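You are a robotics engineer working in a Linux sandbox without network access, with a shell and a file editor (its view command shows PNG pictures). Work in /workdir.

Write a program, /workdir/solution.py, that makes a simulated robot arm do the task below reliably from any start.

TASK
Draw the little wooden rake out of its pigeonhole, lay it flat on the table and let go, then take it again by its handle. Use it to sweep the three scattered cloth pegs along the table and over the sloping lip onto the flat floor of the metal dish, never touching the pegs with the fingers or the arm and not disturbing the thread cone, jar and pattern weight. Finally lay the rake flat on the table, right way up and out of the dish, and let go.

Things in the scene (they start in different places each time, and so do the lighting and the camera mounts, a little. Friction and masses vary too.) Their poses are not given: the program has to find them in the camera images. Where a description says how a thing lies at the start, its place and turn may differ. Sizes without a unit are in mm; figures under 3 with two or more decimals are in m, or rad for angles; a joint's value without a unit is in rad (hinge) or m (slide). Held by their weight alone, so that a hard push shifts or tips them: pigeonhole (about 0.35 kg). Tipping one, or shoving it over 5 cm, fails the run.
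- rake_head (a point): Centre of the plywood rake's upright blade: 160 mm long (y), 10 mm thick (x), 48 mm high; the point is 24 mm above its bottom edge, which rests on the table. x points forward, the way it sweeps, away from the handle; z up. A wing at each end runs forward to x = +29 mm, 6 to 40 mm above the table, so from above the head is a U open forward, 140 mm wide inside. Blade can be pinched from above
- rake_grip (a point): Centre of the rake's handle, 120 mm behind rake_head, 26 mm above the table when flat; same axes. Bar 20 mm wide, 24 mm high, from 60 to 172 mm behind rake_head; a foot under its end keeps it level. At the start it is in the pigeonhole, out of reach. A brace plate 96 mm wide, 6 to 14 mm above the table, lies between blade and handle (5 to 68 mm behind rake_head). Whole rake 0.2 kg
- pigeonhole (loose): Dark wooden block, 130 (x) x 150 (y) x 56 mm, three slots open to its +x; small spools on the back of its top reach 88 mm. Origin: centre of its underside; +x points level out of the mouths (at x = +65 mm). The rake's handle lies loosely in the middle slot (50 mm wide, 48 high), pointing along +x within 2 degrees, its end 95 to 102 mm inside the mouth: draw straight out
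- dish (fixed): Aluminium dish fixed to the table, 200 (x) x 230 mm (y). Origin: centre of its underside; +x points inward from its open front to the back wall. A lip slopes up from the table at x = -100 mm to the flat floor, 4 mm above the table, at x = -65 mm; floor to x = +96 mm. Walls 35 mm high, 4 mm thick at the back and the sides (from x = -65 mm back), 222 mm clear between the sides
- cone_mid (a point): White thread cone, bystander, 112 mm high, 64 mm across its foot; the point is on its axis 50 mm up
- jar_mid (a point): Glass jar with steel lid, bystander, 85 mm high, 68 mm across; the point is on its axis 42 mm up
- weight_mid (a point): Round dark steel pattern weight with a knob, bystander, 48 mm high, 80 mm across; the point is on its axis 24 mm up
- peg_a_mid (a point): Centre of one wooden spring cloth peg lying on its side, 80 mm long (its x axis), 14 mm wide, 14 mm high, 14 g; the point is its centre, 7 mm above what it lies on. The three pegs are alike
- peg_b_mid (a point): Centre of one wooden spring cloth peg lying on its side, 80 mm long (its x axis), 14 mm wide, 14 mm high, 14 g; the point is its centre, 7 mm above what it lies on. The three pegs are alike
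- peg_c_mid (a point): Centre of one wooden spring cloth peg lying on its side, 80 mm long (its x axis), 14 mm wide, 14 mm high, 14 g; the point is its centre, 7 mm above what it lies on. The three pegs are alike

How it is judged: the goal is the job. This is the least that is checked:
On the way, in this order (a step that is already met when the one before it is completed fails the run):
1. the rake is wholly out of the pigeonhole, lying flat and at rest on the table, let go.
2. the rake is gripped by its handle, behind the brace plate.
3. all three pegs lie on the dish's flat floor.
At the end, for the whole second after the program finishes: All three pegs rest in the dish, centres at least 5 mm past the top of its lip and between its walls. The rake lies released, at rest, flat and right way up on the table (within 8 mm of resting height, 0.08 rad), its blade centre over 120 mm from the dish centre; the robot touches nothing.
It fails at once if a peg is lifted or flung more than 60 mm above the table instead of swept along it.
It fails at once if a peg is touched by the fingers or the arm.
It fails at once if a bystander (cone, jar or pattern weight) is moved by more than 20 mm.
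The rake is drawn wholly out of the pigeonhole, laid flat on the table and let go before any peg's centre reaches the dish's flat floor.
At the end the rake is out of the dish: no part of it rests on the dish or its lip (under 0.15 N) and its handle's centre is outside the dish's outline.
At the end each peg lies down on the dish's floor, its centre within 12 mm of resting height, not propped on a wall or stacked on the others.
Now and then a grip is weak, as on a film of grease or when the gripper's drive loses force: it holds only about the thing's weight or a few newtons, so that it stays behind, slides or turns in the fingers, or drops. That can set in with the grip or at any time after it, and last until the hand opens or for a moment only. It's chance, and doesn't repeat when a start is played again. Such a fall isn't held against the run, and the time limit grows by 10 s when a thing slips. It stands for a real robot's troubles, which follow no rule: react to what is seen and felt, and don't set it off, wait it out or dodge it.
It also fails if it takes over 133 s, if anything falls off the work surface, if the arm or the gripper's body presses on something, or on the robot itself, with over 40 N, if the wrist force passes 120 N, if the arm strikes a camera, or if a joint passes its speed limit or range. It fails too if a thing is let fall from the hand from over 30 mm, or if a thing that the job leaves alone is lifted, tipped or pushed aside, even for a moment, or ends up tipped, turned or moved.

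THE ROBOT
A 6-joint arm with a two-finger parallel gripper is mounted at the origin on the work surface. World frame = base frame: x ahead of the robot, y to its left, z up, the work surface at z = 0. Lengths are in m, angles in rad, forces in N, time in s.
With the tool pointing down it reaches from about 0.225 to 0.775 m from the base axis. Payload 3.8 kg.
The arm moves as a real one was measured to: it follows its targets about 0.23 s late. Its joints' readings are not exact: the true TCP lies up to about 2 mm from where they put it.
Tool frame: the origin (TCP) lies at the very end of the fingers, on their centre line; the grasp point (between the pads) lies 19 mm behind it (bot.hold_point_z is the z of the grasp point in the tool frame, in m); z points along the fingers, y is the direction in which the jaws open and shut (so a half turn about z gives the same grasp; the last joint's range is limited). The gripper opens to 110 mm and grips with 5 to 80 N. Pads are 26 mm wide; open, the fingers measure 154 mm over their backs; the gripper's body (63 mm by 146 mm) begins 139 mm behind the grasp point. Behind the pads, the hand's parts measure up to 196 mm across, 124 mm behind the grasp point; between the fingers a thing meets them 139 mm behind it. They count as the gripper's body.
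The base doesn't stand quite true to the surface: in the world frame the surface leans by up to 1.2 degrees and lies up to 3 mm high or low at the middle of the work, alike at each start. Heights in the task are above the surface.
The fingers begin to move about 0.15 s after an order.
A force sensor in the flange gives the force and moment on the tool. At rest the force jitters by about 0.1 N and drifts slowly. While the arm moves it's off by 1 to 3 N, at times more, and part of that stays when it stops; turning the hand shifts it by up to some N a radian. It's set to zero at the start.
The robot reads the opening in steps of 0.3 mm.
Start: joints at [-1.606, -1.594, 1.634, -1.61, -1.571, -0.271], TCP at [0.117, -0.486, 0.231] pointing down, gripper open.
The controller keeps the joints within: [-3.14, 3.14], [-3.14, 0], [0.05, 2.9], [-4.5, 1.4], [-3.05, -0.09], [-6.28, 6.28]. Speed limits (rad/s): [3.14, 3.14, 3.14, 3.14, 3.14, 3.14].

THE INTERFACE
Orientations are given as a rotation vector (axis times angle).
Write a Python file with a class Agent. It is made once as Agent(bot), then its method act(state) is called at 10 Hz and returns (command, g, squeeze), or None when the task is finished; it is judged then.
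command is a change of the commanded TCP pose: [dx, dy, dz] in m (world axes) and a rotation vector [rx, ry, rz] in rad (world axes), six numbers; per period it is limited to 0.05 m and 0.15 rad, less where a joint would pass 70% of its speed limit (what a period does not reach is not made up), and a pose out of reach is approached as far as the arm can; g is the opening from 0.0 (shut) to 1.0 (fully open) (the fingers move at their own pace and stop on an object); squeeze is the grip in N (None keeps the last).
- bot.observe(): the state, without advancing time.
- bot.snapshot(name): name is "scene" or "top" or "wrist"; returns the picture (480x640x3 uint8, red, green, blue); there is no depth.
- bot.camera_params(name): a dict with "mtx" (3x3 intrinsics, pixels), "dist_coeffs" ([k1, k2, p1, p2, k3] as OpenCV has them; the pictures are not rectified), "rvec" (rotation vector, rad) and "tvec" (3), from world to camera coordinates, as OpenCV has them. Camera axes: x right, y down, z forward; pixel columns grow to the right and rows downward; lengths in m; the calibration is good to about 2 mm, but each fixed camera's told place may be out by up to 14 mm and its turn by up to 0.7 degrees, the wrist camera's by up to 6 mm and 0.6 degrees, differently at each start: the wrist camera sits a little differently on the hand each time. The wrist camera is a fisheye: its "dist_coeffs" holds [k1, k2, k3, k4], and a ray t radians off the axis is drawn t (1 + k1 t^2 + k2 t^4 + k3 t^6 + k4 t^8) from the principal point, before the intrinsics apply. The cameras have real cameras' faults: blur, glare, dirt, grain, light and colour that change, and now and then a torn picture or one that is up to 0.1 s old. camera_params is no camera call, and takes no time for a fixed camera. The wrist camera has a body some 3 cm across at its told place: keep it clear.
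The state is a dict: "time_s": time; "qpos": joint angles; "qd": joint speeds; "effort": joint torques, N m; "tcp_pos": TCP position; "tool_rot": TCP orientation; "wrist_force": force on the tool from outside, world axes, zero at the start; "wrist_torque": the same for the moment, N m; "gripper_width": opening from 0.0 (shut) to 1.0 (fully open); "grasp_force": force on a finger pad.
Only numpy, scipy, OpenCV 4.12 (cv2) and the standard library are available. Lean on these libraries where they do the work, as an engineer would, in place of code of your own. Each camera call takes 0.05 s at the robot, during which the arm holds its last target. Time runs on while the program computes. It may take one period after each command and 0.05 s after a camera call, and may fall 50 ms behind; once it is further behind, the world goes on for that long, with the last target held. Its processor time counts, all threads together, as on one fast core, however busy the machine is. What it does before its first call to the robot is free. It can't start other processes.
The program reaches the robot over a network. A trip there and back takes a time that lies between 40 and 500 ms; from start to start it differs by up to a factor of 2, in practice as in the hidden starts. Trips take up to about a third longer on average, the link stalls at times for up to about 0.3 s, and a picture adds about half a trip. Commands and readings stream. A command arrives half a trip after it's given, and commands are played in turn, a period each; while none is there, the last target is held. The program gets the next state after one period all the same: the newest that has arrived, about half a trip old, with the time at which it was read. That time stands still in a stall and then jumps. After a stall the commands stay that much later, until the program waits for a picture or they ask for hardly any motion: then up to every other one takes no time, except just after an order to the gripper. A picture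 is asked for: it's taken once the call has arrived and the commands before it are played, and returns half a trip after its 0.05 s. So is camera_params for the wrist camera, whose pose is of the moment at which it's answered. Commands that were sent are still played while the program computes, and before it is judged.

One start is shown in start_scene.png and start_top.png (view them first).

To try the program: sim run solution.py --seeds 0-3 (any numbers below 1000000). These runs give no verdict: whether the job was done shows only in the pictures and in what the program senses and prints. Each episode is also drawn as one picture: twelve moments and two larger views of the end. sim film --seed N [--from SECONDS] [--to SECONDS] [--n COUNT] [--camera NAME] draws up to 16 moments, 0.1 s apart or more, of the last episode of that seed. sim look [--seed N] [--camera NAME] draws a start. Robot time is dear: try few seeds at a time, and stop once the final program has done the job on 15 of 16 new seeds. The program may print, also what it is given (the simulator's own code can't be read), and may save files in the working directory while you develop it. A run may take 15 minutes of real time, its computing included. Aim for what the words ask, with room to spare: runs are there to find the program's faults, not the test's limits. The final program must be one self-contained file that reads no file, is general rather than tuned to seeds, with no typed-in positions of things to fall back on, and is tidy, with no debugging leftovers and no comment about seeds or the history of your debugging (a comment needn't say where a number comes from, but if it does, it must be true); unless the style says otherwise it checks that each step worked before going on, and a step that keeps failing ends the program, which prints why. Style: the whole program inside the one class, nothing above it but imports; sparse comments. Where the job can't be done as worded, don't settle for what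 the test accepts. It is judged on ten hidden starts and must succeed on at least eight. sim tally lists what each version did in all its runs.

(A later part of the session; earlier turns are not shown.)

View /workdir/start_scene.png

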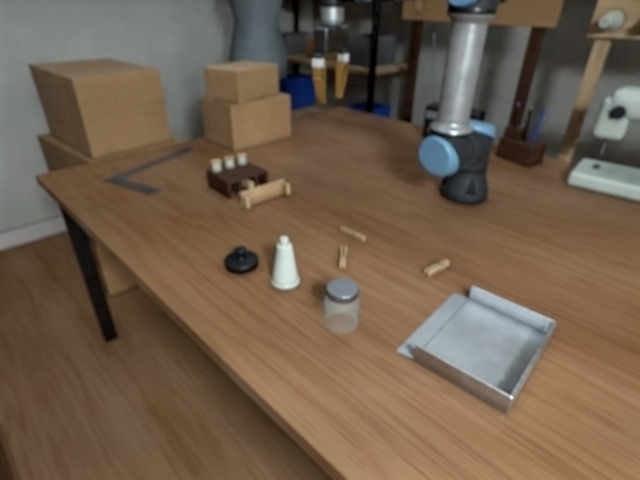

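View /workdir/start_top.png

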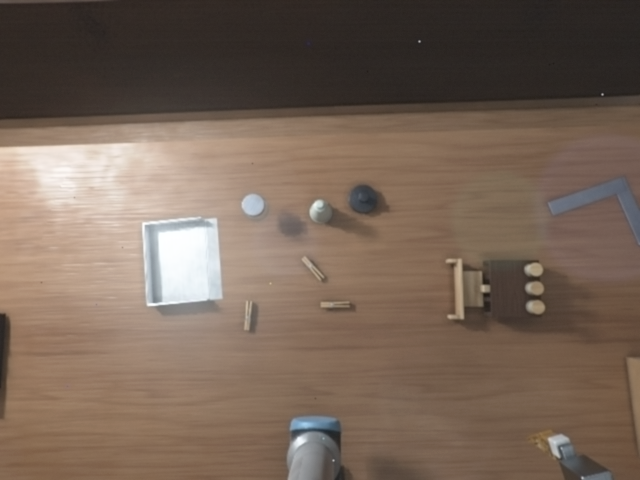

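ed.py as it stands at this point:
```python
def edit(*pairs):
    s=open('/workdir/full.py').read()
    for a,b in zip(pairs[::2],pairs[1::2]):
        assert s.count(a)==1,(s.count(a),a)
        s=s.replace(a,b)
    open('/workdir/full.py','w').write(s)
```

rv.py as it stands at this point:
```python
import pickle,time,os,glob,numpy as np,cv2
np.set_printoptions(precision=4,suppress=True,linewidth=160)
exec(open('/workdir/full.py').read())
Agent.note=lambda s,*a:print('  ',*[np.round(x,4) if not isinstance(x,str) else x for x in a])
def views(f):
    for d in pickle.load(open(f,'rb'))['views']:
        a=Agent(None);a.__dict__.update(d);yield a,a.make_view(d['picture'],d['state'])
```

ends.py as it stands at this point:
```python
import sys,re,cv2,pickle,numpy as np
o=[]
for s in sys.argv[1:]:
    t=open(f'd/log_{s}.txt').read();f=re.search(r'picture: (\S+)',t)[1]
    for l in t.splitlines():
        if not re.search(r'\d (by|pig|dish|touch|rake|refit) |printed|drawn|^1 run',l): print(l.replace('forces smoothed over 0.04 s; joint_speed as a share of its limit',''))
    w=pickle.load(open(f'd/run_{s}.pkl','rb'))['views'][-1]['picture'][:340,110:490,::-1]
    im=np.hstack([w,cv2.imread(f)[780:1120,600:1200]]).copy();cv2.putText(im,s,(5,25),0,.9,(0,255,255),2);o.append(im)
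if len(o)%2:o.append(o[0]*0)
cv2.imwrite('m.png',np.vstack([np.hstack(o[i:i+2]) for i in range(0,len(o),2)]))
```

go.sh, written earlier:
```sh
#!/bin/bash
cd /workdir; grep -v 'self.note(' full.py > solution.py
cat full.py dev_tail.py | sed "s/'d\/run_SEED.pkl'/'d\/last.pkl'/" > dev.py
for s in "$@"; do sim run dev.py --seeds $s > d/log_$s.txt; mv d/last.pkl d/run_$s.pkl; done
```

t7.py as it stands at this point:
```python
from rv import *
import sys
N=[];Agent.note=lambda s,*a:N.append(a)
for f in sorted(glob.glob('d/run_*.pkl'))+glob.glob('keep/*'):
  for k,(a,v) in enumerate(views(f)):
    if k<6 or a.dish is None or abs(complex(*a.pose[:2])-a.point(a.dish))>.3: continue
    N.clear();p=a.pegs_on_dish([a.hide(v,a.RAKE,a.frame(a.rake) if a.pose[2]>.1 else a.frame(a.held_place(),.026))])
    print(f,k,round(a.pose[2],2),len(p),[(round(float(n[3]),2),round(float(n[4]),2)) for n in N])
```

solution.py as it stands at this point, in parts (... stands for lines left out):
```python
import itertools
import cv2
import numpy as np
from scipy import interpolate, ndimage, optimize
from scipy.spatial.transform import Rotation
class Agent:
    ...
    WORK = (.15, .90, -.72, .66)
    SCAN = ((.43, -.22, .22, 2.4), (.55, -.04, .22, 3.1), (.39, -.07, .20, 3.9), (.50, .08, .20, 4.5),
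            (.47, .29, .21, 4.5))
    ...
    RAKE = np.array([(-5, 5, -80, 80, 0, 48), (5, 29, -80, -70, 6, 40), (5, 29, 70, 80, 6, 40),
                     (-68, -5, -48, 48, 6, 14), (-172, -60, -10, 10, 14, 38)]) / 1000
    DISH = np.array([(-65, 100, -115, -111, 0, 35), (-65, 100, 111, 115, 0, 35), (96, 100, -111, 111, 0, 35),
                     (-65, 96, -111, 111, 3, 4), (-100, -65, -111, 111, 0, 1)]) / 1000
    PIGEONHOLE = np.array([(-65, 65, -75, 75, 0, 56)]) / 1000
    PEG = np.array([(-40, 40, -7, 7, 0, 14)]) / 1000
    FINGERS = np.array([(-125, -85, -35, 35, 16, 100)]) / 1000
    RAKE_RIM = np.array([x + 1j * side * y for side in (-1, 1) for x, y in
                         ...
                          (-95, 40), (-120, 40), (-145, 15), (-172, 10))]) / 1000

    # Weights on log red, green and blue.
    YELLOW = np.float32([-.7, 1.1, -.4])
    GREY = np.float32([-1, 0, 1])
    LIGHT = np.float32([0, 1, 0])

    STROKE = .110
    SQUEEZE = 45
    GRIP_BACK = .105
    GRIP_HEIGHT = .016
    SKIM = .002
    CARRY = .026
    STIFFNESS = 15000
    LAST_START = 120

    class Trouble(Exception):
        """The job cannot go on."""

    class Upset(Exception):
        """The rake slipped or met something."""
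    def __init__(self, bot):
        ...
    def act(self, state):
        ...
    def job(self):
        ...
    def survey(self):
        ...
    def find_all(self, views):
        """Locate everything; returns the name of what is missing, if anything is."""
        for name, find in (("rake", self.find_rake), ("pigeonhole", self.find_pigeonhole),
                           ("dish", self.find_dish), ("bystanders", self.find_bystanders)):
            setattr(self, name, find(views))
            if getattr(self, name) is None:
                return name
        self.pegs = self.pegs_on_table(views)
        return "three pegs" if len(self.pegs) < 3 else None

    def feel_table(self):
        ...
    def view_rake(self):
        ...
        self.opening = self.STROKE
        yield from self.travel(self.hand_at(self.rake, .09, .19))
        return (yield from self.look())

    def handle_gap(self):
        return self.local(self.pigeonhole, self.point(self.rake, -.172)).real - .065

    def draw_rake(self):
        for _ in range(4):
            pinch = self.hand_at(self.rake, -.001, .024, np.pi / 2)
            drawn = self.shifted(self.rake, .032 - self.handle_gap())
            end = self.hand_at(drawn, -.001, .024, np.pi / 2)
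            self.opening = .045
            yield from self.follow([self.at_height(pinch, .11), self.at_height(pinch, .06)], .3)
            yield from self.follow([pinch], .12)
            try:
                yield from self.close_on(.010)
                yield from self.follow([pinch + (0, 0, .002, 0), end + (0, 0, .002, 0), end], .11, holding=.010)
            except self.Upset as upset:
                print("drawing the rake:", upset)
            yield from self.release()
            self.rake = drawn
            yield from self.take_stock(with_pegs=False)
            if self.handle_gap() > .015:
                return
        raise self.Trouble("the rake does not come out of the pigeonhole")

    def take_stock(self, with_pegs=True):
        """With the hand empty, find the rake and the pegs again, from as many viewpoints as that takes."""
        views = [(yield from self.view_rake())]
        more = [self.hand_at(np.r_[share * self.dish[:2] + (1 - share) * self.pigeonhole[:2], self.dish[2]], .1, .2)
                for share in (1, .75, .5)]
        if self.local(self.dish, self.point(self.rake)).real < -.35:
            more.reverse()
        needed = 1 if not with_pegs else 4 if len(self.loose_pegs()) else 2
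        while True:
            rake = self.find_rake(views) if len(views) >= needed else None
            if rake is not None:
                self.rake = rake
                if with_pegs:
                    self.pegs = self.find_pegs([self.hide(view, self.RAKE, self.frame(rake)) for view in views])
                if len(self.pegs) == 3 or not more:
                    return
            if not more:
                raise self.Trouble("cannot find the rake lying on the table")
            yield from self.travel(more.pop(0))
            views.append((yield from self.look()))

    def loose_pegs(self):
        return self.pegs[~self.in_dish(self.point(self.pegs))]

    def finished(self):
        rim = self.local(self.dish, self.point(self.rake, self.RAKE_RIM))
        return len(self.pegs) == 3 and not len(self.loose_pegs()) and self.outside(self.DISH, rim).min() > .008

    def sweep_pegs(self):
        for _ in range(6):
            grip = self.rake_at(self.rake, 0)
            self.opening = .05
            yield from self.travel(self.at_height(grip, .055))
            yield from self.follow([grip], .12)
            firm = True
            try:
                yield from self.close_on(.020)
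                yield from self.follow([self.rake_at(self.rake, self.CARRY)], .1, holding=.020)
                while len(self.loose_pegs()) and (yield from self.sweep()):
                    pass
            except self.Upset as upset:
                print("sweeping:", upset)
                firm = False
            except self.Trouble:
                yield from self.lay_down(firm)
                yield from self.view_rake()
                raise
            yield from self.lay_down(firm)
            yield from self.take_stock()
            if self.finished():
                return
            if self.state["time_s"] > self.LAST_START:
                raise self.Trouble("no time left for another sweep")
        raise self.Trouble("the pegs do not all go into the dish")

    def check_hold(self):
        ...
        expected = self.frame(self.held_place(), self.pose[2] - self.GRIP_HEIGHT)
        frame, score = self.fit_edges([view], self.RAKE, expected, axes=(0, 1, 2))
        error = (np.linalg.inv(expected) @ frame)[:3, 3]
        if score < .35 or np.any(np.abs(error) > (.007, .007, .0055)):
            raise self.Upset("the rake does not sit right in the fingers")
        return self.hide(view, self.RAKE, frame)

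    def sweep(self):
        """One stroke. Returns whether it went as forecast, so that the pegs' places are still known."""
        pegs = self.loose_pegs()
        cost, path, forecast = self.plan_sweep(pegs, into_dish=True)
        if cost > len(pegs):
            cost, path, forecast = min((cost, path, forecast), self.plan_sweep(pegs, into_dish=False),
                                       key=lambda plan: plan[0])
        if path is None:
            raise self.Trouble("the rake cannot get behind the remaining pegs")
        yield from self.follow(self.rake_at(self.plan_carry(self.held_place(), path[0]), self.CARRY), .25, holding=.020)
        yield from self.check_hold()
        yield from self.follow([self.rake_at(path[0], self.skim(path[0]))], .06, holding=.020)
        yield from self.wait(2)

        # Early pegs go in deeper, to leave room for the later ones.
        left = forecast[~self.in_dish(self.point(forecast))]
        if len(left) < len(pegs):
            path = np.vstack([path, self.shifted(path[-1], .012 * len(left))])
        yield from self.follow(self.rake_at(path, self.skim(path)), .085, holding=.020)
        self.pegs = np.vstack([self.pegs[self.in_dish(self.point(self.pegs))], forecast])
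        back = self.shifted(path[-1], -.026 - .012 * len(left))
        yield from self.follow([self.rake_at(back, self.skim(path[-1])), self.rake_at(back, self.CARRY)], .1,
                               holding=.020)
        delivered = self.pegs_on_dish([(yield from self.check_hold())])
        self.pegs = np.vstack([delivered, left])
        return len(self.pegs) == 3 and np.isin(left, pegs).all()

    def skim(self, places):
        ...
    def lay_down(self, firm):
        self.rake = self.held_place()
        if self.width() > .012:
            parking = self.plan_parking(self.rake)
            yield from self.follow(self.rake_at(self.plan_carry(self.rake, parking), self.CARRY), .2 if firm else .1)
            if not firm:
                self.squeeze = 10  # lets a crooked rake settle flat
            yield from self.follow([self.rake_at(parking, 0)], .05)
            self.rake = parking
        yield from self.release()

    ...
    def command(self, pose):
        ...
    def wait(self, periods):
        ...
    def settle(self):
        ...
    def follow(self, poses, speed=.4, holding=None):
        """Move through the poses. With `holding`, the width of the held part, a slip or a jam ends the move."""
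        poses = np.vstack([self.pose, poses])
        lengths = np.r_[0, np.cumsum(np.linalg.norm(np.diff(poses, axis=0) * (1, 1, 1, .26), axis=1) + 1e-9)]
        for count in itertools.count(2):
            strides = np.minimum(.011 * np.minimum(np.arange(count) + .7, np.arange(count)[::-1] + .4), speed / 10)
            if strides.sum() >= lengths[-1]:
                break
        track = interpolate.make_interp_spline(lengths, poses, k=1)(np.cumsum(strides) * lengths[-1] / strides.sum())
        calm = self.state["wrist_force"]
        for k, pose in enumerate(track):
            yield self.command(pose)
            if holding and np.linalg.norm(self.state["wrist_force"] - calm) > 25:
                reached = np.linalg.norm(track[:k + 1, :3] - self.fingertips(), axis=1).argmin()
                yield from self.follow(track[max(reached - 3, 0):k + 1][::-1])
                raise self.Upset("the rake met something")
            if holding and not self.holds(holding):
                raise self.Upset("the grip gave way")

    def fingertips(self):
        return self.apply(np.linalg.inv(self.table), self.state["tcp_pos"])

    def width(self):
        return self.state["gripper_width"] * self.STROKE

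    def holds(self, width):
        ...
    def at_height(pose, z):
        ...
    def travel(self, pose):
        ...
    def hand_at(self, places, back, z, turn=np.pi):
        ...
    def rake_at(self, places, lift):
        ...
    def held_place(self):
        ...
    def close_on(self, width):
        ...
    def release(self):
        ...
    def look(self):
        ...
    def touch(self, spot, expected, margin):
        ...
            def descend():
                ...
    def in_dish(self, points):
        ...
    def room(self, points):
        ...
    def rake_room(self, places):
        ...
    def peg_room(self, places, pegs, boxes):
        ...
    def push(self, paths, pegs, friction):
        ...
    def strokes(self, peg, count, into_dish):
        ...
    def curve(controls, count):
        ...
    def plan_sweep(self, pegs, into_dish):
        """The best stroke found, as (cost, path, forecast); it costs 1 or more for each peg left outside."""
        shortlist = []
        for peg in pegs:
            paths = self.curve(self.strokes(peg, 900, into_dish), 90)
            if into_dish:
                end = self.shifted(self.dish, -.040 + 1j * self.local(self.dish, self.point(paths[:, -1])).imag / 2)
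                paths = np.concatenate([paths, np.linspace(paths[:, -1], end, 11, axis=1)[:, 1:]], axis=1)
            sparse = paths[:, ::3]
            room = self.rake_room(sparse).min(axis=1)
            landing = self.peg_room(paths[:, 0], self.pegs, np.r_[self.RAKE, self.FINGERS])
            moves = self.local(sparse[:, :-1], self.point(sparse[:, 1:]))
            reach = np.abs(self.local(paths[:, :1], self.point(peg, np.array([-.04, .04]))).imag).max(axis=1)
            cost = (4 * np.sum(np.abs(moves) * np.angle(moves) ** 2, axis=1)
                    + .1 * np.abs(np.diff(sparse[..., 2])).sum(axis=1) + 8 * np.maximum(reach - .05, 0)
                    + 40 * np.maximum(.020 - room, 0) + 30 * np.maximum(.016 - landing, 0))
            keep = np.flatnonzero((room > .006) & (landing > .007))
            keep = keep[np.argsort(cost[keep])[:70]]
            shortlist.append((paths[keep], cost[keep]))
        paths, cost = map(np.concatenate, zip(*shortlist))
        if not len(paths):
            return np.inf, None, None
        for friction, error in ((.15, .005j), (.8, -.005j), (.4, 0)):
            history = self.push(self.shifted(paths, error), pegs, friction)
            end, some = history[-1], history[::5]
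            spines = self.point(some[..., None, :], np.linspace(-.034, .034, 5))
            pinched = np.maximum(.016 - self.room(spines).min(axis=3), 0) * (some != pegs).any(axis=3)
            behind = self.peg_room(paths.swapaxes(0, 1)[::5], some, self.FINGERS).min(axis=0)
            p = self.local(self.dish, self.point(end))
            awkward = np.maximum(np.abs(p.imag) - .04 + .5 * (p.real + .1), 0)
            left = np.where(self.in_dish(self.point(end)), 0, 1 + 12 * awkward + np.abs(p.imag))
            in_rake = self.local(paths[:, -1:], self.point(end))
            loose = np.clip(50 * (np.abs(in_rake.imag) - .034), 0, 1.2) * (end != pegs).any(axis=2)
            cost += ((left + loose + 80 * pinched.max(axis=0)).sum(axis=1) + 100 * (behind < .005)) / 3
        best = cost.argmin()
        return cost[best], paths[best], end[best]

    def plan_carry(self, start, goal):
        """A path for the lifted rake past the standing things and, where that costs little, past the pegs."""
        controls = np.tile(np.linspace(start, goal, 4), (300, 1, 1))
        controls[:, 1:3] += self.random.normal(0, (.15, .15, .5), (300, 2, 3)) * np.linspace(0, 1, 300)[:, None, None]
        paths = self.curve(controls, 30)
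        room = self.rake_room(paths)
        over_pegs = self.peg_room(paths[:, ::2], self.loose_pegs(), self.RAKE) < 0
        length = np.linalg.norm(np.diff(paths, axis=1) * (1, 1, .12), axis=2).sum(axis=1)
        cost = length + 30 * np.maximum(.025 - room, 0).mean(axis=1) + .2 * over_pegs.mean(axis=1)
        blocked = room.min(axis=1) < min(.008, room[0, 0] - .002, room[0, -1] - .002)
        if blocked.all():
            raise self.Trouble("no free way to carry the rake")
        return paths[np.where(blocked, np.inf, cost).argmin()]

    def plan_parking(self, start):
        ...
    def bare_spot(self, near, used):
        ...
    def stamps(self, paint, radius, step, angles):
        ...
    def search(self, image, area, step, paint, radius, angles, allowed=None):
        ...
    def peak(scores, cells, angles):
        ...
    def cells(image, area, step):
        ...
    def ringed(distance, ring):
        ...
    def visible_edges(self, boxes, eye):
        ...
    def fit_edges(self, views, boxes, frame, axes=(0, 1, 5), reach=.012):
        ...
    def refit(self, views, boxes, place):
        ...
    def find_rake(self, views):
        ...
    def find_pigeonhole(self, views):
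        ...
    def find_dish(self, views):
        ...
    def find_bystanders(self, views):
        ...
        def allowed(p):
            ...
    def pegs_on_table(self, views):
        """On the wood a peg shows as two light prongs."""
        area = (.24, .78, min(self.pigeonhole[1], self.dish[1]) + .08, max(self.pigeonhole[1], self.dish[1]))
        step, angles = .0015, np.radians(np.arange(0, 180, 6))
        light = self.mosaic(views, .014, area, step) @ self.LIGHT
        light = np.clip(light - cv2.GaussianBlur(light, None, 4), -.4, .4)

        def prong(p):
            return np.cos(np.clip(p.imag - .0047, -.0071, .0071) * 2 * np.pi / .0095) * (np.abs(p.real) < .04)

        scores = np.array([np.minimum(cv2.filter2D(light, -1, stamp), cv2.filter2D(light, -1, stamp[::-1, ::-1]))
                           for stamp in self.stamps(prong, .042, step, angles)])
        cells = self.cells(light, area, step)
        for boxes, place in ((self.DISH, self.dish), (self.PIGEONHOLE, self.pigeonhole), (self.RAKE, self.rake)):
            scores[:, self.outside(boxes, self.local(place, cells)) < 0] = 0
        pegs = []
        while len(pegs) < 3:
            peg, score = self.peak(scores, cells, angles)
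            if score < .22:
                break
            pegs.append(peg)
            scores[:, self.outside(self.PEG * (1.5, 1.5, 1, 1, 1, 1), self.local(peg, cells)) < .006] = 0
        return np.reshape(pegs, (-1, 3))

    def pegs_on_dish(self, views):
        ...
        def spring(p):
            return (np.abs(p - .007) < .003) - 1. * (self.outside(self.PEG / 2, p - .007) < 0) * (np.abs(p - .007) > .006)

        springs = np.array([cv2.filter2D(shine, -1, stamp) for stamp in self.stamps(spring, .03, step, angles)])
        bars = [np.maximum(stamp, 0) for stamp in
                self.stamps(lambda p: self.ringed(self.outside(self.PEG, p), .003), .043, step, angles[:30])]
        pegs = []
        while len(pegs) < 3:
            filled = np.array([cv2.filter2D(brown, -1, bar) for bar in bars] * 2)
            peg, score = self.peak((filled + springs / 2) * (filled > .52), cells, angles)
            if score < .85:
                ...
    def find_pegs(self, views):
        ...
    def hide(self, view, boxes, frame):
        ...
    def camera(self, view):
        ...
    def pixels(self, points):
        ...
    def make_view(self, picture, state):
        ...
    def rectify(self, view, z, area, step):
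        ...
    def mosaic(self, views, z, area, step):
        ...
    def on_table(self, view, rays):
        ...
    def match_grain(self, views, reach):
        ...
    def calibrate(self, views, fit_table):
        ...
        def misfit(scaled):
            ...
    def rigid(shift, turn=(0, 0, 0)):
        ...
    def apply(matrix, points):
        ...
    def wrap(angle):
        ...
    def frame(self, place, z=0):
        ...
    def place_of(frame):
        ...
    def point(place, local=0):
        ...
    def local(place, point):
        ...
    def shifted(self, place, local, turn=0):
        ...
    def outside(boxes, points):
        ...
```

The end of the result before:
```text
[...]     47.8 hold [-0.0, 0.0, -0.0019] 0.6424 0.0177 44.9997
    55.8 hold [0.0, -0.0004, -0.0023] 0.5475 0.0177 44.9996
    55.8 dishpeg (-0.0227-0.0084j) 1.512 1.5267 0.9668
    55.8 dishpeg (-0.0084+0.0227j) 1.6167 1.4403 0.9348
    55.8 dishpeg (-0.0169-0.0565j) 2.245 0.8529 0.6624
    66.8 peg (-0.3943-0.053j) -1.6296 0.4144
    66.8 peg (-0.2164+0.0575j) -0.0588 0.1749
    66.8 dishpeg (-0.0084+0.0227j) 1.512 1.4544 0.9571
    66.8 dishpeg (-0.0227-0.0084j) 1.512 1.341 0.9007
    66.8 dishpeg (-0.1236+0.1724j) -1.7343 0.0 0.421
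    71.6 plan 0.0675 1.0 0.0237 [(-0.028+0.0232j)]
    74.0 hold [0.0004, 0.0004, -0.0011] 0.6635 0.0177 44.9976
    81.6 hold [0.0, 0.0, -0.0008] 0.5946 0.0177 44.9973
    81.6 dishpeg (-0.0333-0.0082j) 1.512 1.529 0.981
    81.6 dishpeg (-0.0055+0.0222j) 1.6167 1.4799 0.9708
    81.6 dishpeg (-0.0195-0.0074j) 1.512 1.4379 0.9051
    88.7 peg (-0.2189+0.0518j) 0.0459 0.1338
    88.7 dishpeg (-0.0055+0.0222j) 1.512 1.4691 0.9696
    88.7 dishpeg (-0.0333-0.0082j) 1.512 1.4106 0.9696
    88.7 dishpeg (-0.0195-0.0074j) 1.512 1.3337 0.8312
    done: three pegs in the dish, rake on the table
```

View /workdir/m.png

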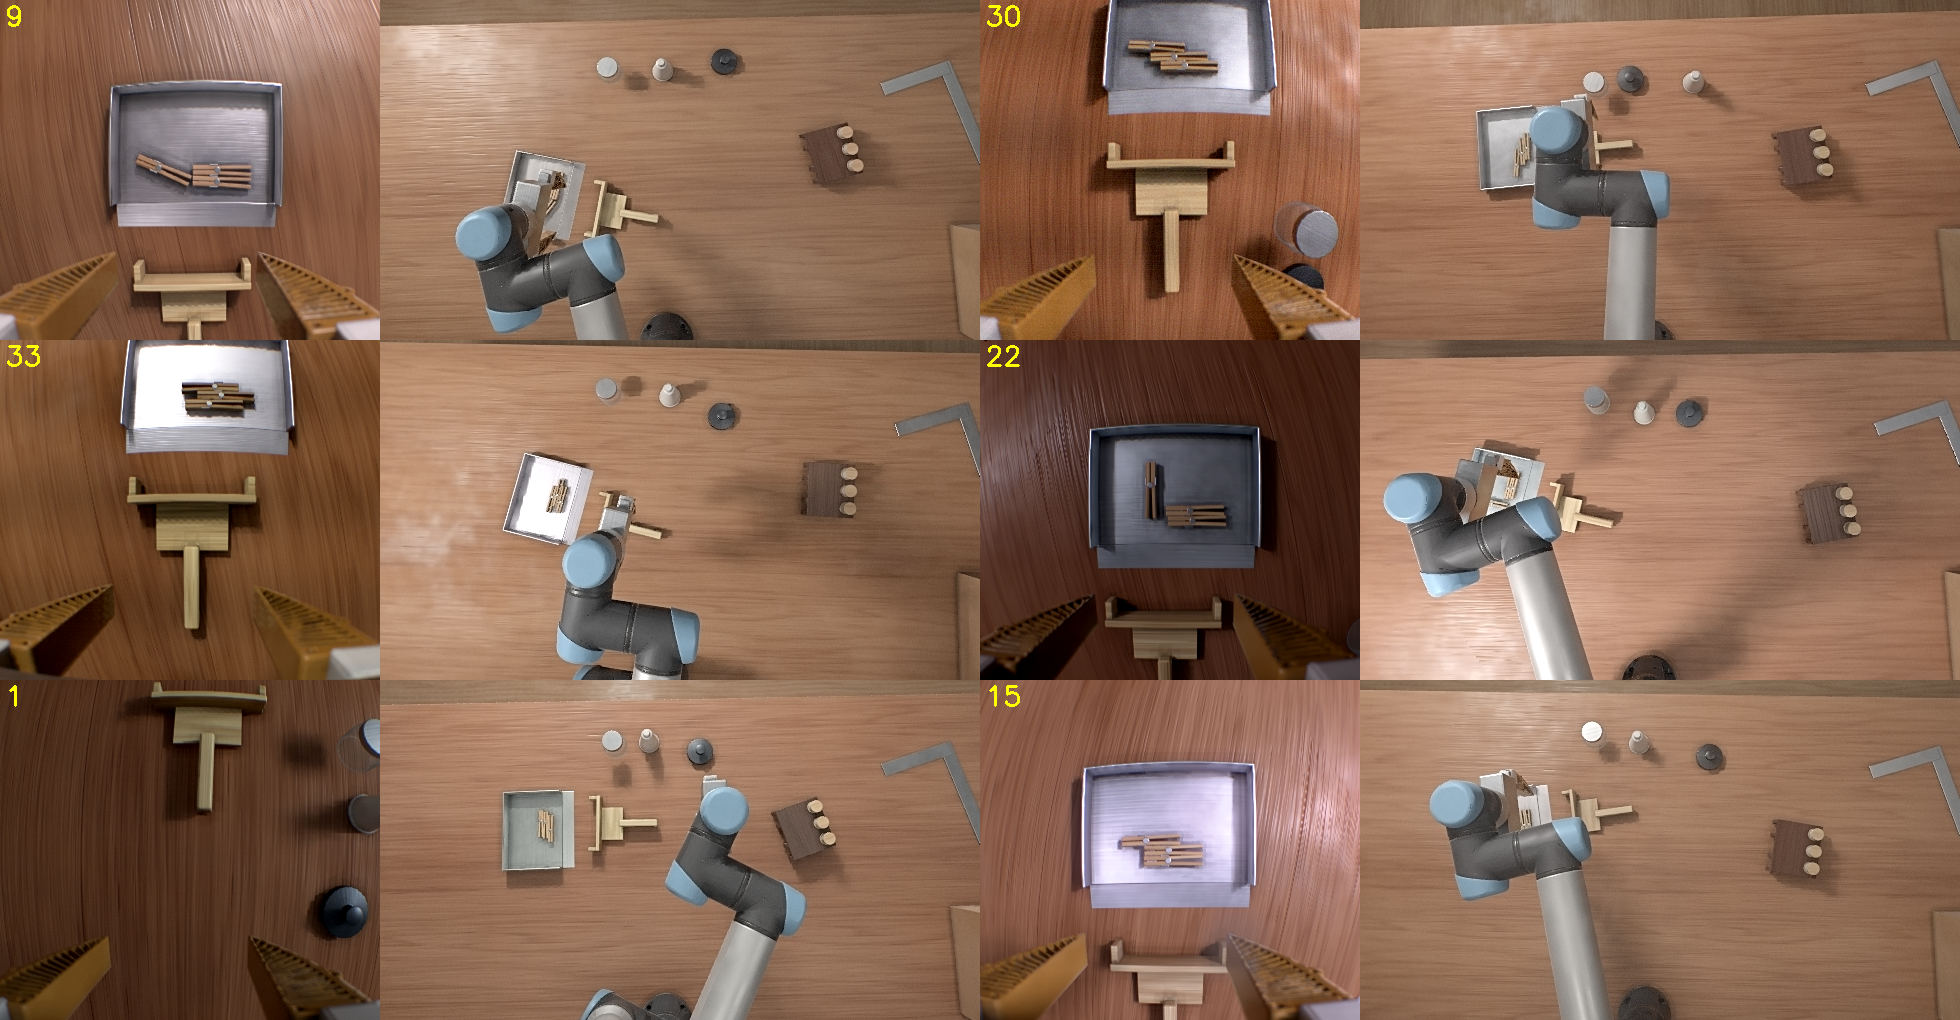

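```bash
cd /workdir; python3 - <<'E'
import pickle
for s in (9,30):
    r=pickle.load(open(f'd/run_{s}.pkl','rb'))['log'];last=None;print(s)
    for st,p in r:
        k=(round(st['gripper_width']*110,1),round(st['grasp_force']))
        if k!=last and st['time_s']>30 and (k[1]>0 or last and last[1]>0): print('  %.1f'%st['time_s'],k,(p[:3]*1e3).round(),st['wrist_force'].round(1))
        last=k
E
grep ' rake ' d/log_9.txt d/log_30.txt
```

```text
9
  35.5 (7.7, 45) [ 483. -355.   24.] [-1.4  2.4 -0.6]
  35.6 (7.7, 33) [ 482. -350.   26.] [-1.3  2.4 -0.9]
  35.7 (9.7, 4) [ 482. -350.   26.] [-1.4  2.1 -0.6]
  36.9 (10.2, 0) [ 482. -350.   26.] [-2.   1.8 -0.3]
  44.2 (7.2, 45) [ 481. -347.   24.] [-1.7  2.  -0.5]
  46.8 (7.9, 24) [ 449. -230.   24.] [-1.8  1.8 -1.3]
  46.9 (35.8, 0) [ 449. -230.   30.] [-1.9  2.  -0.6]
  52.9 (21.0, 2) [ 477. -331.   16.] [-4.   1.4  0.6]
  53.0 (17.1, 45) [ 477. -331.   16.] [-3.9  0.5 -0.1]
  53.2 (18.9, 12) [ 477. -331.   29.] [-4.   0.5 -0.6]
  53.3 (18.9, 11) [ 477. -331.   38.] [-3.9  0.6 -0.4]
  53.8 (16.9, 45) [ 477. -331.   24.] [-4.1  2.1 -3.1]
  53.9 (19.2, 10) [ 477. -331.   20.] [-5.1  0.7 -1.4]
  55.2 (17.1, 45) [ 477. -331.   16.] [-7.5  2.6  9.8]
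  55.3 (17.7, 25) [ 477. -331.   16.] [-7.1  3.   9.8]
  55.4 (42.0, 0) [ 477. -331.   22.] [-3.9  0.3 -0.9]
  68.6 (17.1, 45) [ 478. -329.   16.] [-4.   1.2 -0.3]
  68.8 (18.7, 15) [ 478. -329.   30.] [-3.9  1.2 -0.3]
  68.9 (18.9, 12) [ 478. -329.   38.] [-4.1  1.1 -0.2]
  69.6 (18.9, 10) [ 478. -329.   16.] [-3.2  0.7 -2.4]
  71.8 (16.9, 45) [ 478. -329.   16.] [-10.2   4.6  18.4]
  71.9 (26.1, 0) [ 478. -329.   16.] [-4.8  0.5 -1.4]
  85.3 (21.0, 2) [ 479. -328.   16.] [-4.4  1.4  1.2]
  85.4 (17.1, 45) [ 479. -328.   16.] [-4.9  0.7 -0. ]
  100.5 (17.7, 25) [353.  84.  16.] [-4.1  1.2 -1.3]
  100.6 (42.2, 0) [353.  84.  22.] [-4.   1.1 -0.7]
30
  30.1 (0.5, 0) [ 486. -215.   64.] [-0.8 -1.5 -1.1]
  36.0 (7.7, 45) [ 498. -314.   24.] [-1.  -0.3  1.5]
  36.2 (9.0, 13) [ 498. -309.   26.] [-1.  -0.8  0.9]
  36.3 (9.2, 10) [ 498. -309.   26.] [-1.1 -0.8  0.9]
  37.5 (15.9, 0) [ 498. -309.   26.] [-0.7 -1.6 -0.1]
  44.8 (7.4, 46) [ 499. -307.   24.] [-1.9 -0.4  0.6]
  44.9 (7.2, 45) [ 498. -302.   26.] [-0.9 -0.7  0.6]
  47.6 (18.9, 0) [ 485. -185.   24.] [-0.6 -1.5 -0. ]
  53.9 (17.1, 45) [ 497. -290.   16.] [ 1.1 -1.4 -0.1]
  68.1 (28.7, 0) [522.  73.  16.] [ 1.5 -1.7 -0.2]
  81.0 (17.1, 45) [523.  73.  16.] [ 1.  -0.8  0.5]
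  84.6 (18.7, 9) [ 576. -126.   20.] [-0.  -1.1 -1.9]
  84.7 (19.2, 10) [ 576. -126.   16.] [ 0.6 -1.4 -1.9]
  86.0 (17.4, 48) [ 576. -126.   16.] [-0.7 -2.6  4.5]
  86.1 (17.1, 45) [ 576. -126.   16.] [-0.4 -2.7  4.3]
  86.2 (28.7, 0) [ 576. -126.   16.] [ 1.  -2.2 -0. ]
  99.0 (17.1, 45) [ 577. -126.   16.] [ 1.1 -0.7  0. ]
  111.2 (24.0, 0) [564.  95.  16.] [ 1.9 -1.8  0.3]
  119.8 (17.1, 45) [564.  96.  16.] [ 0.7 -1.2  0.6]
  122.5 (26.1, 0) [564.  96.  16.] [ 0.1 -2.1 -0.2]
d/log_9.txt:    11.1 rake [0.486, -0.352, 1.7802] 0.1285 [0.4836, -0.3552, 1.8312] 0.6187
d/log_9.txt:    40.2 rake [0.478, -0.344, 1.885] 0.1301 [0.4814, -0.3484, 1.84] 0.7052
d/log_9.txt:    50.1 rake [0.446, -0.228, 1.885] 0.1382 [0.4481, -0.2297, 1.849] 0.7728
d/log_9.txt:    63.5 rake [0.446, -0.228, 1.885] 0.1393 [0.4486, -0.2287, 1.855] 0.7442
d/log_9.txt:    80.2 rake [0.446, -0.228, 1.885] 0.1352 [0.4491, -0.2278, 1.861] 0.7436
d/log_9.txt:    104.7 rake [0.374, 0.188, 1.3614] 0.1176 [0.3738, 0.1869, 1.3764] 0.7379
d/log_9.txt:    done: three pegs in the dish, rake on the table
d/log_30.txt:    11.5 rake [0.498, -0.312, 1.6755] 0.1458 [0.4972, -0.3147, 1.6845] 0.6475
d/log_30.txt:    40.8 rake [0.498, -0.304, 1.6755] 0.1429 [0.4988, -0.3084, 1.6815] 0.7379
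d/log_30.txt:    51.0 rake [0.486, -0.184, 1.6755] 0.1578 [0.485, -0.1856, 1.6875] 0.7894
d/log_30.txt:    76.7 rake [0.514, 0.18, 1.6755] 0.1452 [0.5128, 0.1772, 1.6665] 0.7473
d/log_30.txt:    sweeping: the rake does not sit right in the fingers
d/log_30.txt:    94.3 rake [0.586, -0.02, 1.4661] 0.1444 [0.5829, -0.0212, 1.5141] 0.7737
d/log_30.txt:    115.6 rake [0.558, 0.2, 1.6755] 0.1426 [0.5572, 0.2003, 1.6395] 0.7654
d/log_30.txt:    stopped: the rake cannot get behind the remaining pegs
```

```bash
cd /workdir; for s in 30 33 1 15; do cp d/run_$s.pkl keep/b$s.pkl; done; python3 - <<'E'
from ed import edit
s=open('full.py').read()
def cut(a,b): return s[s.index("    def "+a):s.index(b if b.startswith(' ') else "    def "+b)]
edit(cut("draw_rake","loose_pegs"),'''    def draw_rake(self):
        for _ in range(4):
            pinch = self.hand_at(self.rake, -.001, .024, np.pi / 2)
            end = self.hand_at(self.rake, self.handle_gap() - .033, .024, np.pi / 2)
            self.opening = .045
            yield from self.follow([self.at_height(pinch, .11), self.at_height(pinch, .06)], .3)
            yield from self.follow([pinch], .12)
            for _ in range(3):
                if not (yield from self.pull_blade(end)):
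                    break
            self.rake[:2] = self.pose[:2]
            yield from self.take_stock()
            if self.handle_gap() > .015:
                return
        raise self.Trouble("the rake does not come out of the pigeonhole")

    def pull_blade(self, end):
        """Pinch, pull and let go. Returns whether it stopped short with the blade still between the fingers."""
        stopped_short = False
        try:
            yield from self.close_on(self.BLADE)
            raised = [self.at_height(pose, end[2] + .002) for pose in (self.pose, end)]
            yield from self.follow(raised + [end], .11, holding=self.BLADE)
        except self.Upset as upset:
            print("drawing the rake:", upset)
            stopped_short = abs(self.width() - self.BLADE) < .005
        yield from self.release()
        return stopped_short

    def take_stock(self):
        """With the hand empty, find the rake again, and the pegs too unless their places are known."""
        views = [(yield from self.view_rake())]
        unseen = self.pegs[:0] if self.pegs_known else self.pegs
        spare = list(np.linspace(self.dish, (self.dish + self.pigeonhole) / 2, 3))
        while True:
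            ahead = self.local(self.held_place(), self.point(unseen))
            unseen = unseen[(np.abs(ahead.real) > .085) | (np.abs(ahead.imag) > .15)]
            rake = None if len(unseen) else self.find_rake(views)
            if rake is not None:
                self.rake = rake
                if not self.pegs_known:
                    self.pegs = self.find_pegs([self.hide(view, self.RAKE, self.frame(rake)) for view in views])
                    self.pegs_known = len(self.pegs) == 3
                if self.pegs_known or not spare:
                    return
            if not len(unseen) and not spare:
                raise self.Trouble("cannot find the rake lying on the table")
            target = min(unseen, key=lambda peg: np.hypot(*(peg[:2] - self.pose[:2]))) if len(unseen) else spare.pop(0)
            yield from self.travel(self.hand_at(np.r_[target[:2], self.dish[2]], self.GRIP_BACK, .19))
            views.append((yield from self.look()))

''',
cut("sweep(self)","skim"),'''    def carry(self, goal, speed, holding=None):
        path = self.plan_carry(self.held_place(), goal)
        if self.peg_room(path, self.pegs, self.RAKE).min() < .005:
            self.pegs_known = False  # a drooping rake would drag them
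        yield from self.follow(self.rake_at(path, self.CARRY), speed, holding)

    def sweep(self):
        """One stroke. The pegs' places stay known only if it went as forecast."""
        pegs = self.loose_pegs()
        plans = [self.plan_sweep(pegs, into_dish=True)]
        if plans[0][0] > len(pegs):
            plans += [self.plan_sweep(pegs, into_dish) for into_dish in (True, False)]
        cost, path, forecast = min(plans, key=lambda plan: plan[0])
        if cost > 30:
            raise self.Trouble("the rake cannot get safely behind the remaining pegs")
        self.note("plan", cost, len(pegs), self.rake_room(path).min(), self.local(self.dish, self.point(forecast[-1])))
        yield from self.carry(path[0], .25, self.HANDLE)
        yield from self.check_hold(pegs_safe=True)
        yield from self.follow([self.rake_at(path[0], self.skim(path[0]))], .06, self.HANDLE)
        yield from self.wait(2)

        # Early pegs go in deeper, to leave room for the later ones.
        left = forecast[-1][~self.in_dish(self.point(forecast[-1]))]
        stroke = np.vstack([path, self.shifted(path[-1], .012 * len(left) * (len(left) < len(pegs)))])
        self.pegs_known = False
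        try:
            yield from self.follow(self.rake_at(stroke, self.skim(stroke)), .085, self.HANDLE)
        finally:
            step = np.linalg.norm(self.rake_at(path, 0) - self.furthest, axis=1).argmin()
            self.pegs = np.vstack([self.pegs[self.in_dish(self.point(self.pegs))], forecast[step]])
        back = self.shifted(path[-1], -.026)
        yield from self.follow([self.rake_at(back, lift) for lift in (self.skim(path[-1]), self.CARRY)], .1, self.HANDLE)
        delivered = self.pegs_on_dish([(yield from self.check_hold())])[:3 - len(left)]
        if len(delivered) + len(left) == 3:
            self.pegs = np.vstack([delivered, left])
            self.pegs_known = np.abs(left[:, None] - pegs).max(axis=2).min(axis=1).max(initial=0) < .002

'''.replace("check_hold(pegs_safe=True)","check_hold()"),
'''            yield from self.follow(self.rake_at(self.plan_carry(self.rake, parking), self.CARRY), .2 if firm else .1)
''','''            if np.abs(self.rake_at(parking, 0) - self.rake_at(self.rake, 0)).max() > .002:
                yield from self.carry(parking, .2 if firm else .1)
''',
'''                while len(self.loose_pegs()) and (yield from self.sweep()):
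                    pass
''','''                while len(self.loose_pegs()):
                    yield from self.sweep()
                    if not self.pegs_known:
                        break
''',
'''            yield from self.lay_down(firm)
            yield from self.take_stock()''','''            yield from self.lay_down(firm)
            self.pegs_known &= len(self.loose_pegs()) > 0  # the finished job is always looked at afresh
            yield from self.take_stock()''',
'self.close_on(.020)','self.close_on(self.HANDLE)','.1, holding=.020)','.1, self.HANDLE)',
s[s.index("            if holding and np.linalg"):s.index("    def fingertips")],'''            self.furthest = pose
            jammed = np.linalg.norm(self.state["wrist_force"] - calm) > 25
            if holding and (jammed or not self.holds(holding)):
                reached = np.linalg.norm(track[:k + 1, :3] - self.fingertips(), axis=1).argmin()
                yield from self.follow(track[max(reached - 3, 0):k + 1][::-1], .4 if jammed else speed)
                raise self.Upset("the rake met something" if jammed else "the grip gave way")

''',
'return cost[best], paths[best], end[best]','return cost[best], paths[best], history[:, best]',
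'''        return "three pegs" if len(self.pegs) < 3 else None''','''        self.pegs_known = len(self.pegs) == 3
        return None if self.pegs_known else "three pegs"''',
'    STROKE = .110\n','    BLADE, HANDLE = .010, .020\n    STROKE = .110\n','LAST_START = 120','LAST_START = 125',
'''        light = self.mosaic(views, .014, area, step) @ self.LIGHT
''','''        views = [self.hide(view, self.DISH[:3], self.frame(self.dish)) for view in views]
        light = self.mosaic(views, .014, area, step) @ self.LIGHT
''','if score < .22:','if score < .25:','if score < .85:','if score < .95:',
'self.local(place, cells)) < 0] = 0','self.local(place, cells)) < .004] = 0',
'.2 * over_pegs','.6 * over_pegs')
E
python3 - <<'E'
from rv import *
N=[];Agent.note=lambda s,*a:N.append(a)
for f in sorted(glob.glob('d/run_*.pkl')):
  o=[]
  for k,(a,v) in enumerate(views(f)):
    if k<6 or a.dish is None or a.pose[2]<.15: continue
    N.clear();a.pegs_on_table([a.hide(v,a.RAKE,a.frame(a.rake))]);o.append([round(float(n[3]),2) for n in N])
  print(f,o)
E
```

```text
d/run_1.pkl [[0.52, 0.52, 0.49], [0.18], [0.19], [0.17], [0.19], [0.19], [0.18]]
d/run_11.pkl [[0.15]]
d/run_15.pkl [[0.41, 0.39, 0.11], [0.24], [0.17], [0.18], [0.43, 0.2], [0.14], [0.11]]
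d/run_16.pkl [[0.11]]
d/run_20.pkl [[0.17], [0.13]]
d/run_22.pkl [[0.43, 0.43, 0.16], [0.15], [0.13]]
d/run_29.pkl [[0.16], [0.12]]
d/run_30.pkl [[0.36, 0.35, 0.16], [0.38, 0.36, 0.14], [0.18], [0.11], [0.48, 0.18], [0.46, 0.15], [0.48, 0.13], [0.47, 0.14], [0.47, 0.18], [0.12], [0.16], [0.17], [0.16]]
d/run_33.pkl [[0.46, 0.43, 0.23], [0.17], [0.24], [0.19]]
d/run_4.pkl [[0.09], [0.13]]
d/run_9.pkl [[0.35, 0.31, 0.11], [0.34, 0.31, 0.1], [0.35, 0.31, 0.09], [0.5, 0.47, 0.36], [0.51, 0.5, 0.38], [0.12], [0.35, 0.32, 0.1], [0.5, 0.47, 0.37], [0.51, 0.5, 0.39], [0.12], [0.13], [0.12]]
```

```bash
cd /workdir; python3 - <<'E'
from ed import edit
edit('''        cells = self.cells(light, area, step)
''','''        for layer, angle in zip(scores, angles):  # streaks of grain or glare run on past a peg's ends
            shift = np.array([np.sin(angle), np.cos(angle)]) * .075 / step
            layer -= np.max([ndimage.shift(layer, way * shift, order=0) for way in (-1, 1)], axis=0).clip(0, .15)
        cells = self.cells(light, area, step)
''')
E
python3 - <<'E'
from rv import *
N=[];Agent.note=lambda s,*a:N.append(a)
for f in sorted(glob.glob('d/run_*.pkl')):
  o=[]
  for k,(a,v) in enumerate(views(f)):
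    if k<6 or a.dish is None or a.pose[2]<.15: continue
    t=time.process_time();N.clear();a.pegs_on_table([a.hide(v,a.RAKE,a.frame(a.rake))]);o.append([round(float(n[3]),2) for n in N]);t=time.process_time()-t
  print(f,o,round(t,2))
E
```

```text
d/run_1.pkl [[0.49, 0.48, 0.46], [0.14], [0.13], [0.14], [0.12], [0.14], [0.11]] 0.54
d/run_11.pkl [[0.14]] 0.55
d/run_15.pkl [[0.38, 0.37, 0.11], [0.24], [0.17], [0.18], [0.41, 0.2], [0.14], [0.11]] 0.54
d/run_16.pkl [[0.1]] 0.54
d/run_20.pkl [[0.15], [0.13]] 0.55
d/run_22.pkl [[0.41, 0.4, 0.16], [0.15], [0.13]] 0.72
d/run_29.pkl [[0.16], [0.12]] 0.56
d/run_30.pkl [[0.34, 0.33, 0.15], [0.37, 0.34, 0.13], [0.18], [0.11], [0.46, 0.15], [0.45, 0.13], [0.46, 0.12], [0.44, 0.14], [0.46, 0.15], [0.12], [0.16], [0.17], [0.16]] 0.56
d/run_33.pkl [[0.44, 0.4, 0.23], [0.17], [0.24], [0.19]] 0.54
d/run_4.pkl [[0.08], [0.11]] 0.56
d/run_9.pkl [[0.33, 0.31, 0.11], [0.32, 0.31, 0.09], [0.33, 0.31, 0.09], [0.49, 0.44, 0.34], [0.47, 0.47, 0.36], [0.12], [0.33, 0.32, 0.1], [0.49, 0.44, 0.35], [0.47, 0.47, 0.37], [0.12], [0.12], [0.12]] 0.64
```

```bash
cd /workdir; python3 - <<'E'
from rv import *
N=[];Agent.note=lambda s,*a:N.append(a);o=[]
for f in [f'd/run_{s}.pkl' for s in (15,33,30,9)]:
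  for k,(a,v) in enumerate(views(f)):
    if k<6 or a.dish is None or a.pose[2]<.15: continue
    N.clear();h=a.hide(v,a.RAKE,a.frame(a.rake));a.pegs_on_table([h])
    for n in N:
      if .175<n[3]<.32:
        p=a.point(a.dish,n[1]);im=np.vstack([np.clip(np.exp(a.mosaic([x],.014,(p.real-.06,p.real+.06,p.imag-.06,p.imag+.06),.0006))*[150,110,80],0,255).astype('u1')[...,::-1] for x in (v,a.hide(h,a.DISH[:3],a.frame(a.dish)))]).copy();cv2.putText(im,'%.2f'%n[3],(5,20),0,.6,(0,255,0));o.append(im)
cv2.imwrite('m.png',np.hstack(o))
E
```

View /workdir/m.png

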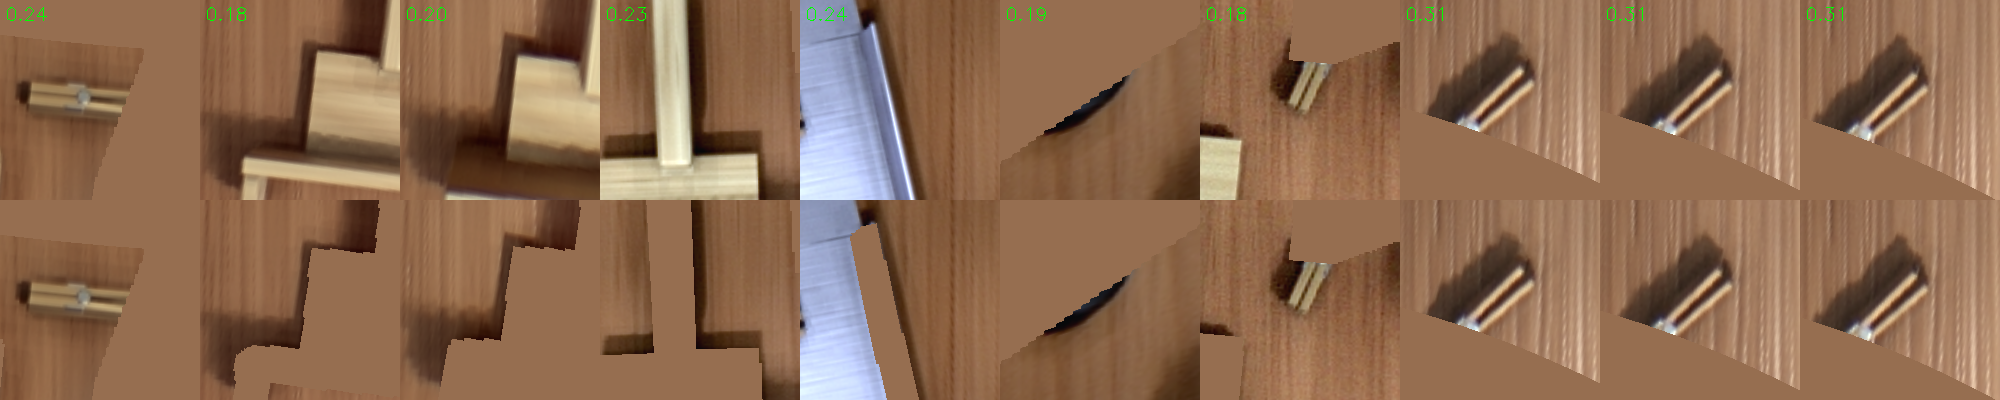

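```bash
cd /workdir; python3 - <<'E'
from ed import edit
s=open('full.py').read()
edit(s[s.index("        for layer, angle in zip(scores, angles):  #"):s.index("        cells = self.cells(light")],
'''        scores *= cv2.erode(image.any(axis=2).astype(np.uint8), np.ones((9, 9)))
''',
'''        light = self.mosaic(views, .014, area, step) @ self.LIGHT
''','''        image = self.mosaic(views, .014, area, step)
        light = image @ self.LIGHT
''','if score < .25:','if score < .23:')
E
cat > inj.py <<'E'

Dev = Agent
class Agent(Dev):
    phase=0;n=0
    def act(s,st):
        r=super().act(st)
        if r is None: return r
        held=s.opening==0 and abs(s.width()-.018)<.003 and st['grasp_force']>30
        if s.phase==0 and held:
            if MODE=='stroke' and s.pose[2]<.02: s.n+=1; go=s.n>30
            elif MODE=='dish': go=s.local(s.dish,s.point(s.held_place())).real>-.06
            elif MODE=='over': go=s.pose[2]>.04 and s.peg_room(s.held_place(),s.loose_pegs(),s.RAKE[3:4])<-.012
            else: go=False
            if go: s.phase=1;s.n=0;print('%.1f INJECT'%st['time_s'],MODE)
        if s.phase==1:
            s.n+=1
            if s.opening>0 or (MODE!='stroke' and s.n>3): s.phase=2
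            else: return r[0],.0235/.11,r[2]
        return r
E
./go.sh; for p in "stroke 2" "dish 3" "over 16"; do set -- $p; (cat dev.py; sed "s/MODE/'$1'/g" inj.py) > devi.py; sim run devi.py --seeds $2 > d/log_$2.txt; mv d/last.pkl d/run_$2.pkl; done; python3 ends.py 2 3 16 | grep -v -E 'table.\[|dishpeg'
```

View /workdir/m.png

```text
seed 2: ran (91.17 s, 6.88 s of it while the program computed)
  peaks (): {'wrist_N': 20.49, 'joint_speed': 0.5}
    10.6 peg (-0.2754-0.2171j) 0.5934 0.4713
    10.6 peg (-0.3522-0.0235j) 1.117 0.4157
    10.6 peg (-0.207-0.1045j) -0.7679 0.3467
    43.0 plan 1.4372 3.0 0.0249 [(-0.028-0.0322j), (-0.3529-0.0249j), (-0.028-0.0329j)]
    45.5 hold [0.0008, -0.0004, -0.0015] 0.6431 0.0177 44.9993
    49.4 INJECT stroke
    sweeping: the grip gave way
    58.6 peg (-0.3539-0.0266j) 1.121 0.4102
    58.6 peg (-0.1407-0.0506j) 1.5399 0.4022
    58.6 peg (-0.109-0.1165j) -0.5545 0.369
    63.1 plan 2.0497 3.0 0.0118 [(-0.3539-0.0266j), (-0.028-0.0199j), (-0.028-0.0344j)]
    64.9 hold [-0.0, 0.0, -0.0015] 0.594 0.0171 44.9999
    71.1 hold [0.0, -0.0004, -0.0015] 0.5506 0.0171 44.9992
    71.1 plan 0.0327 1.0 0.0208 [(-0.028+0.0296j)]
    74.4 hold [0.0004, 0.0, -0.0019] 0.6122 0.0171 44.9991
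    81.5 hold [0.0, 0.0, -0.0015] 0.5659 0.0171 45.0
    88.4 peg (-0.365-0.024j) 0.1785 0.0819
    done: three pegs in the dish, rake on the table
seed 3: ran (89.98 s, 5.97 s of it while the program computed)
  peaks (): {'wrist_N': 24.35, 'joint_speed': 0.49}
    10.9 peg (-0.1804+0.1325j) -0.8487 0.5102
    10.9 peg (-0.2646+0.1154j) 1.4552 0.4286
    10.9 peg (-0.3187-0.0325j) -0.5345 0.4192
    45.3 plan 1.1543 3.0 0.0242 [(-0.028+0.0275j), (-0.028-0.0283j), (-0.3196-0.0324j)]
    48.3 hold [0.0007, -0.0004, -0.003] 0.6727 0.0171 44.9979
    53.9 INJECT dish
    sweeping: the grip gave way
    65.7 peg (-0.3181-0.0355j) -0.5325 0.4111
    65.7 peg (-0.3763-0.0034j) -0.4278 0.1317
    70.2 plan 0.0298 1.0 0.0278 [(-0.028-0.0277j)]
    73.3 hold [0.0008, -0.0004, -0.0015] 0.6921 0.0171 44.9986
    80.0 hold [0.0007, -0.0004, -0.0008] 0.6813 0.0171 44.9986
    87.0 peg (-0.0042-0.1553j) -0.0089 0.1138
    done: three pegs in the dish, rake on the table
seed 16: ran (98.66 s, 7.41 s of it while the program computed)
  peaks (): {'wrist_N': 17.0, 'joint_speed': 0.5}
    10.4 peg (-0.379+0.0401j) -1.6635 0.4367
    10.4 peg (-0.4545-0.1397j) -1.0352 0.4177
    10.4 peg (-0.2015-0.1572j) -0.5116 0.3776
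    43.3 plan 2.5018 3.0 0.0193 [(-0.3794+0.0416j), (-0.4556-0.1379j), (-0.028-0.0272j)]
    44.4 INJECT over
    sweeping: the grip gave way
    53.1 peg (-0.3766+0.0413j) -1.6675 0.4277
    53.1 peg (-0.2044-0.1562j) -0.5156 0.3888
    53.1 peg (-0.4049-0.1413j) -1.1439 0.3099
    57.9 plan 2.6741 3.0 0.0162 [(-0.3766+0.0413j), (-0.0281-0.0277j), (-0.4049-0.1413j)]
    60.1 hold [0.0011, 0.0, 0.0023] 0.6959 0.0179 44.8823
    67.1 hold [0.0008, -0.0004, 0.0023] 0.5904 0.0179 44.8824
    67.1 plan 1.1143 2.0 0.023 [(-0.3766+0.0413j), (-0.028-0.021j)]
    70.5 hold [0.0011, 0.0, 0.0022] 0.6813 0.0179 44.8812
    78.7 hold [0.0007, -0.0004, 0.0023] 0.6306 0.0179 44.8811
    78.7 plan 0.0305 1.0 0.0265 [(-0.028+0.0212j)]
    82.0 hold [0.0011, -0.0, 0.0023] 0.6741 0.0179 44.881
    89.2 hold [0.0007, -0.0004, 0.0023] 0.6483 0.0179 44.8809
    95.8 peg (-0.3577+0.1118j) -0.0967 0.1092
    done: three pegs in the dish, rake on the table
```

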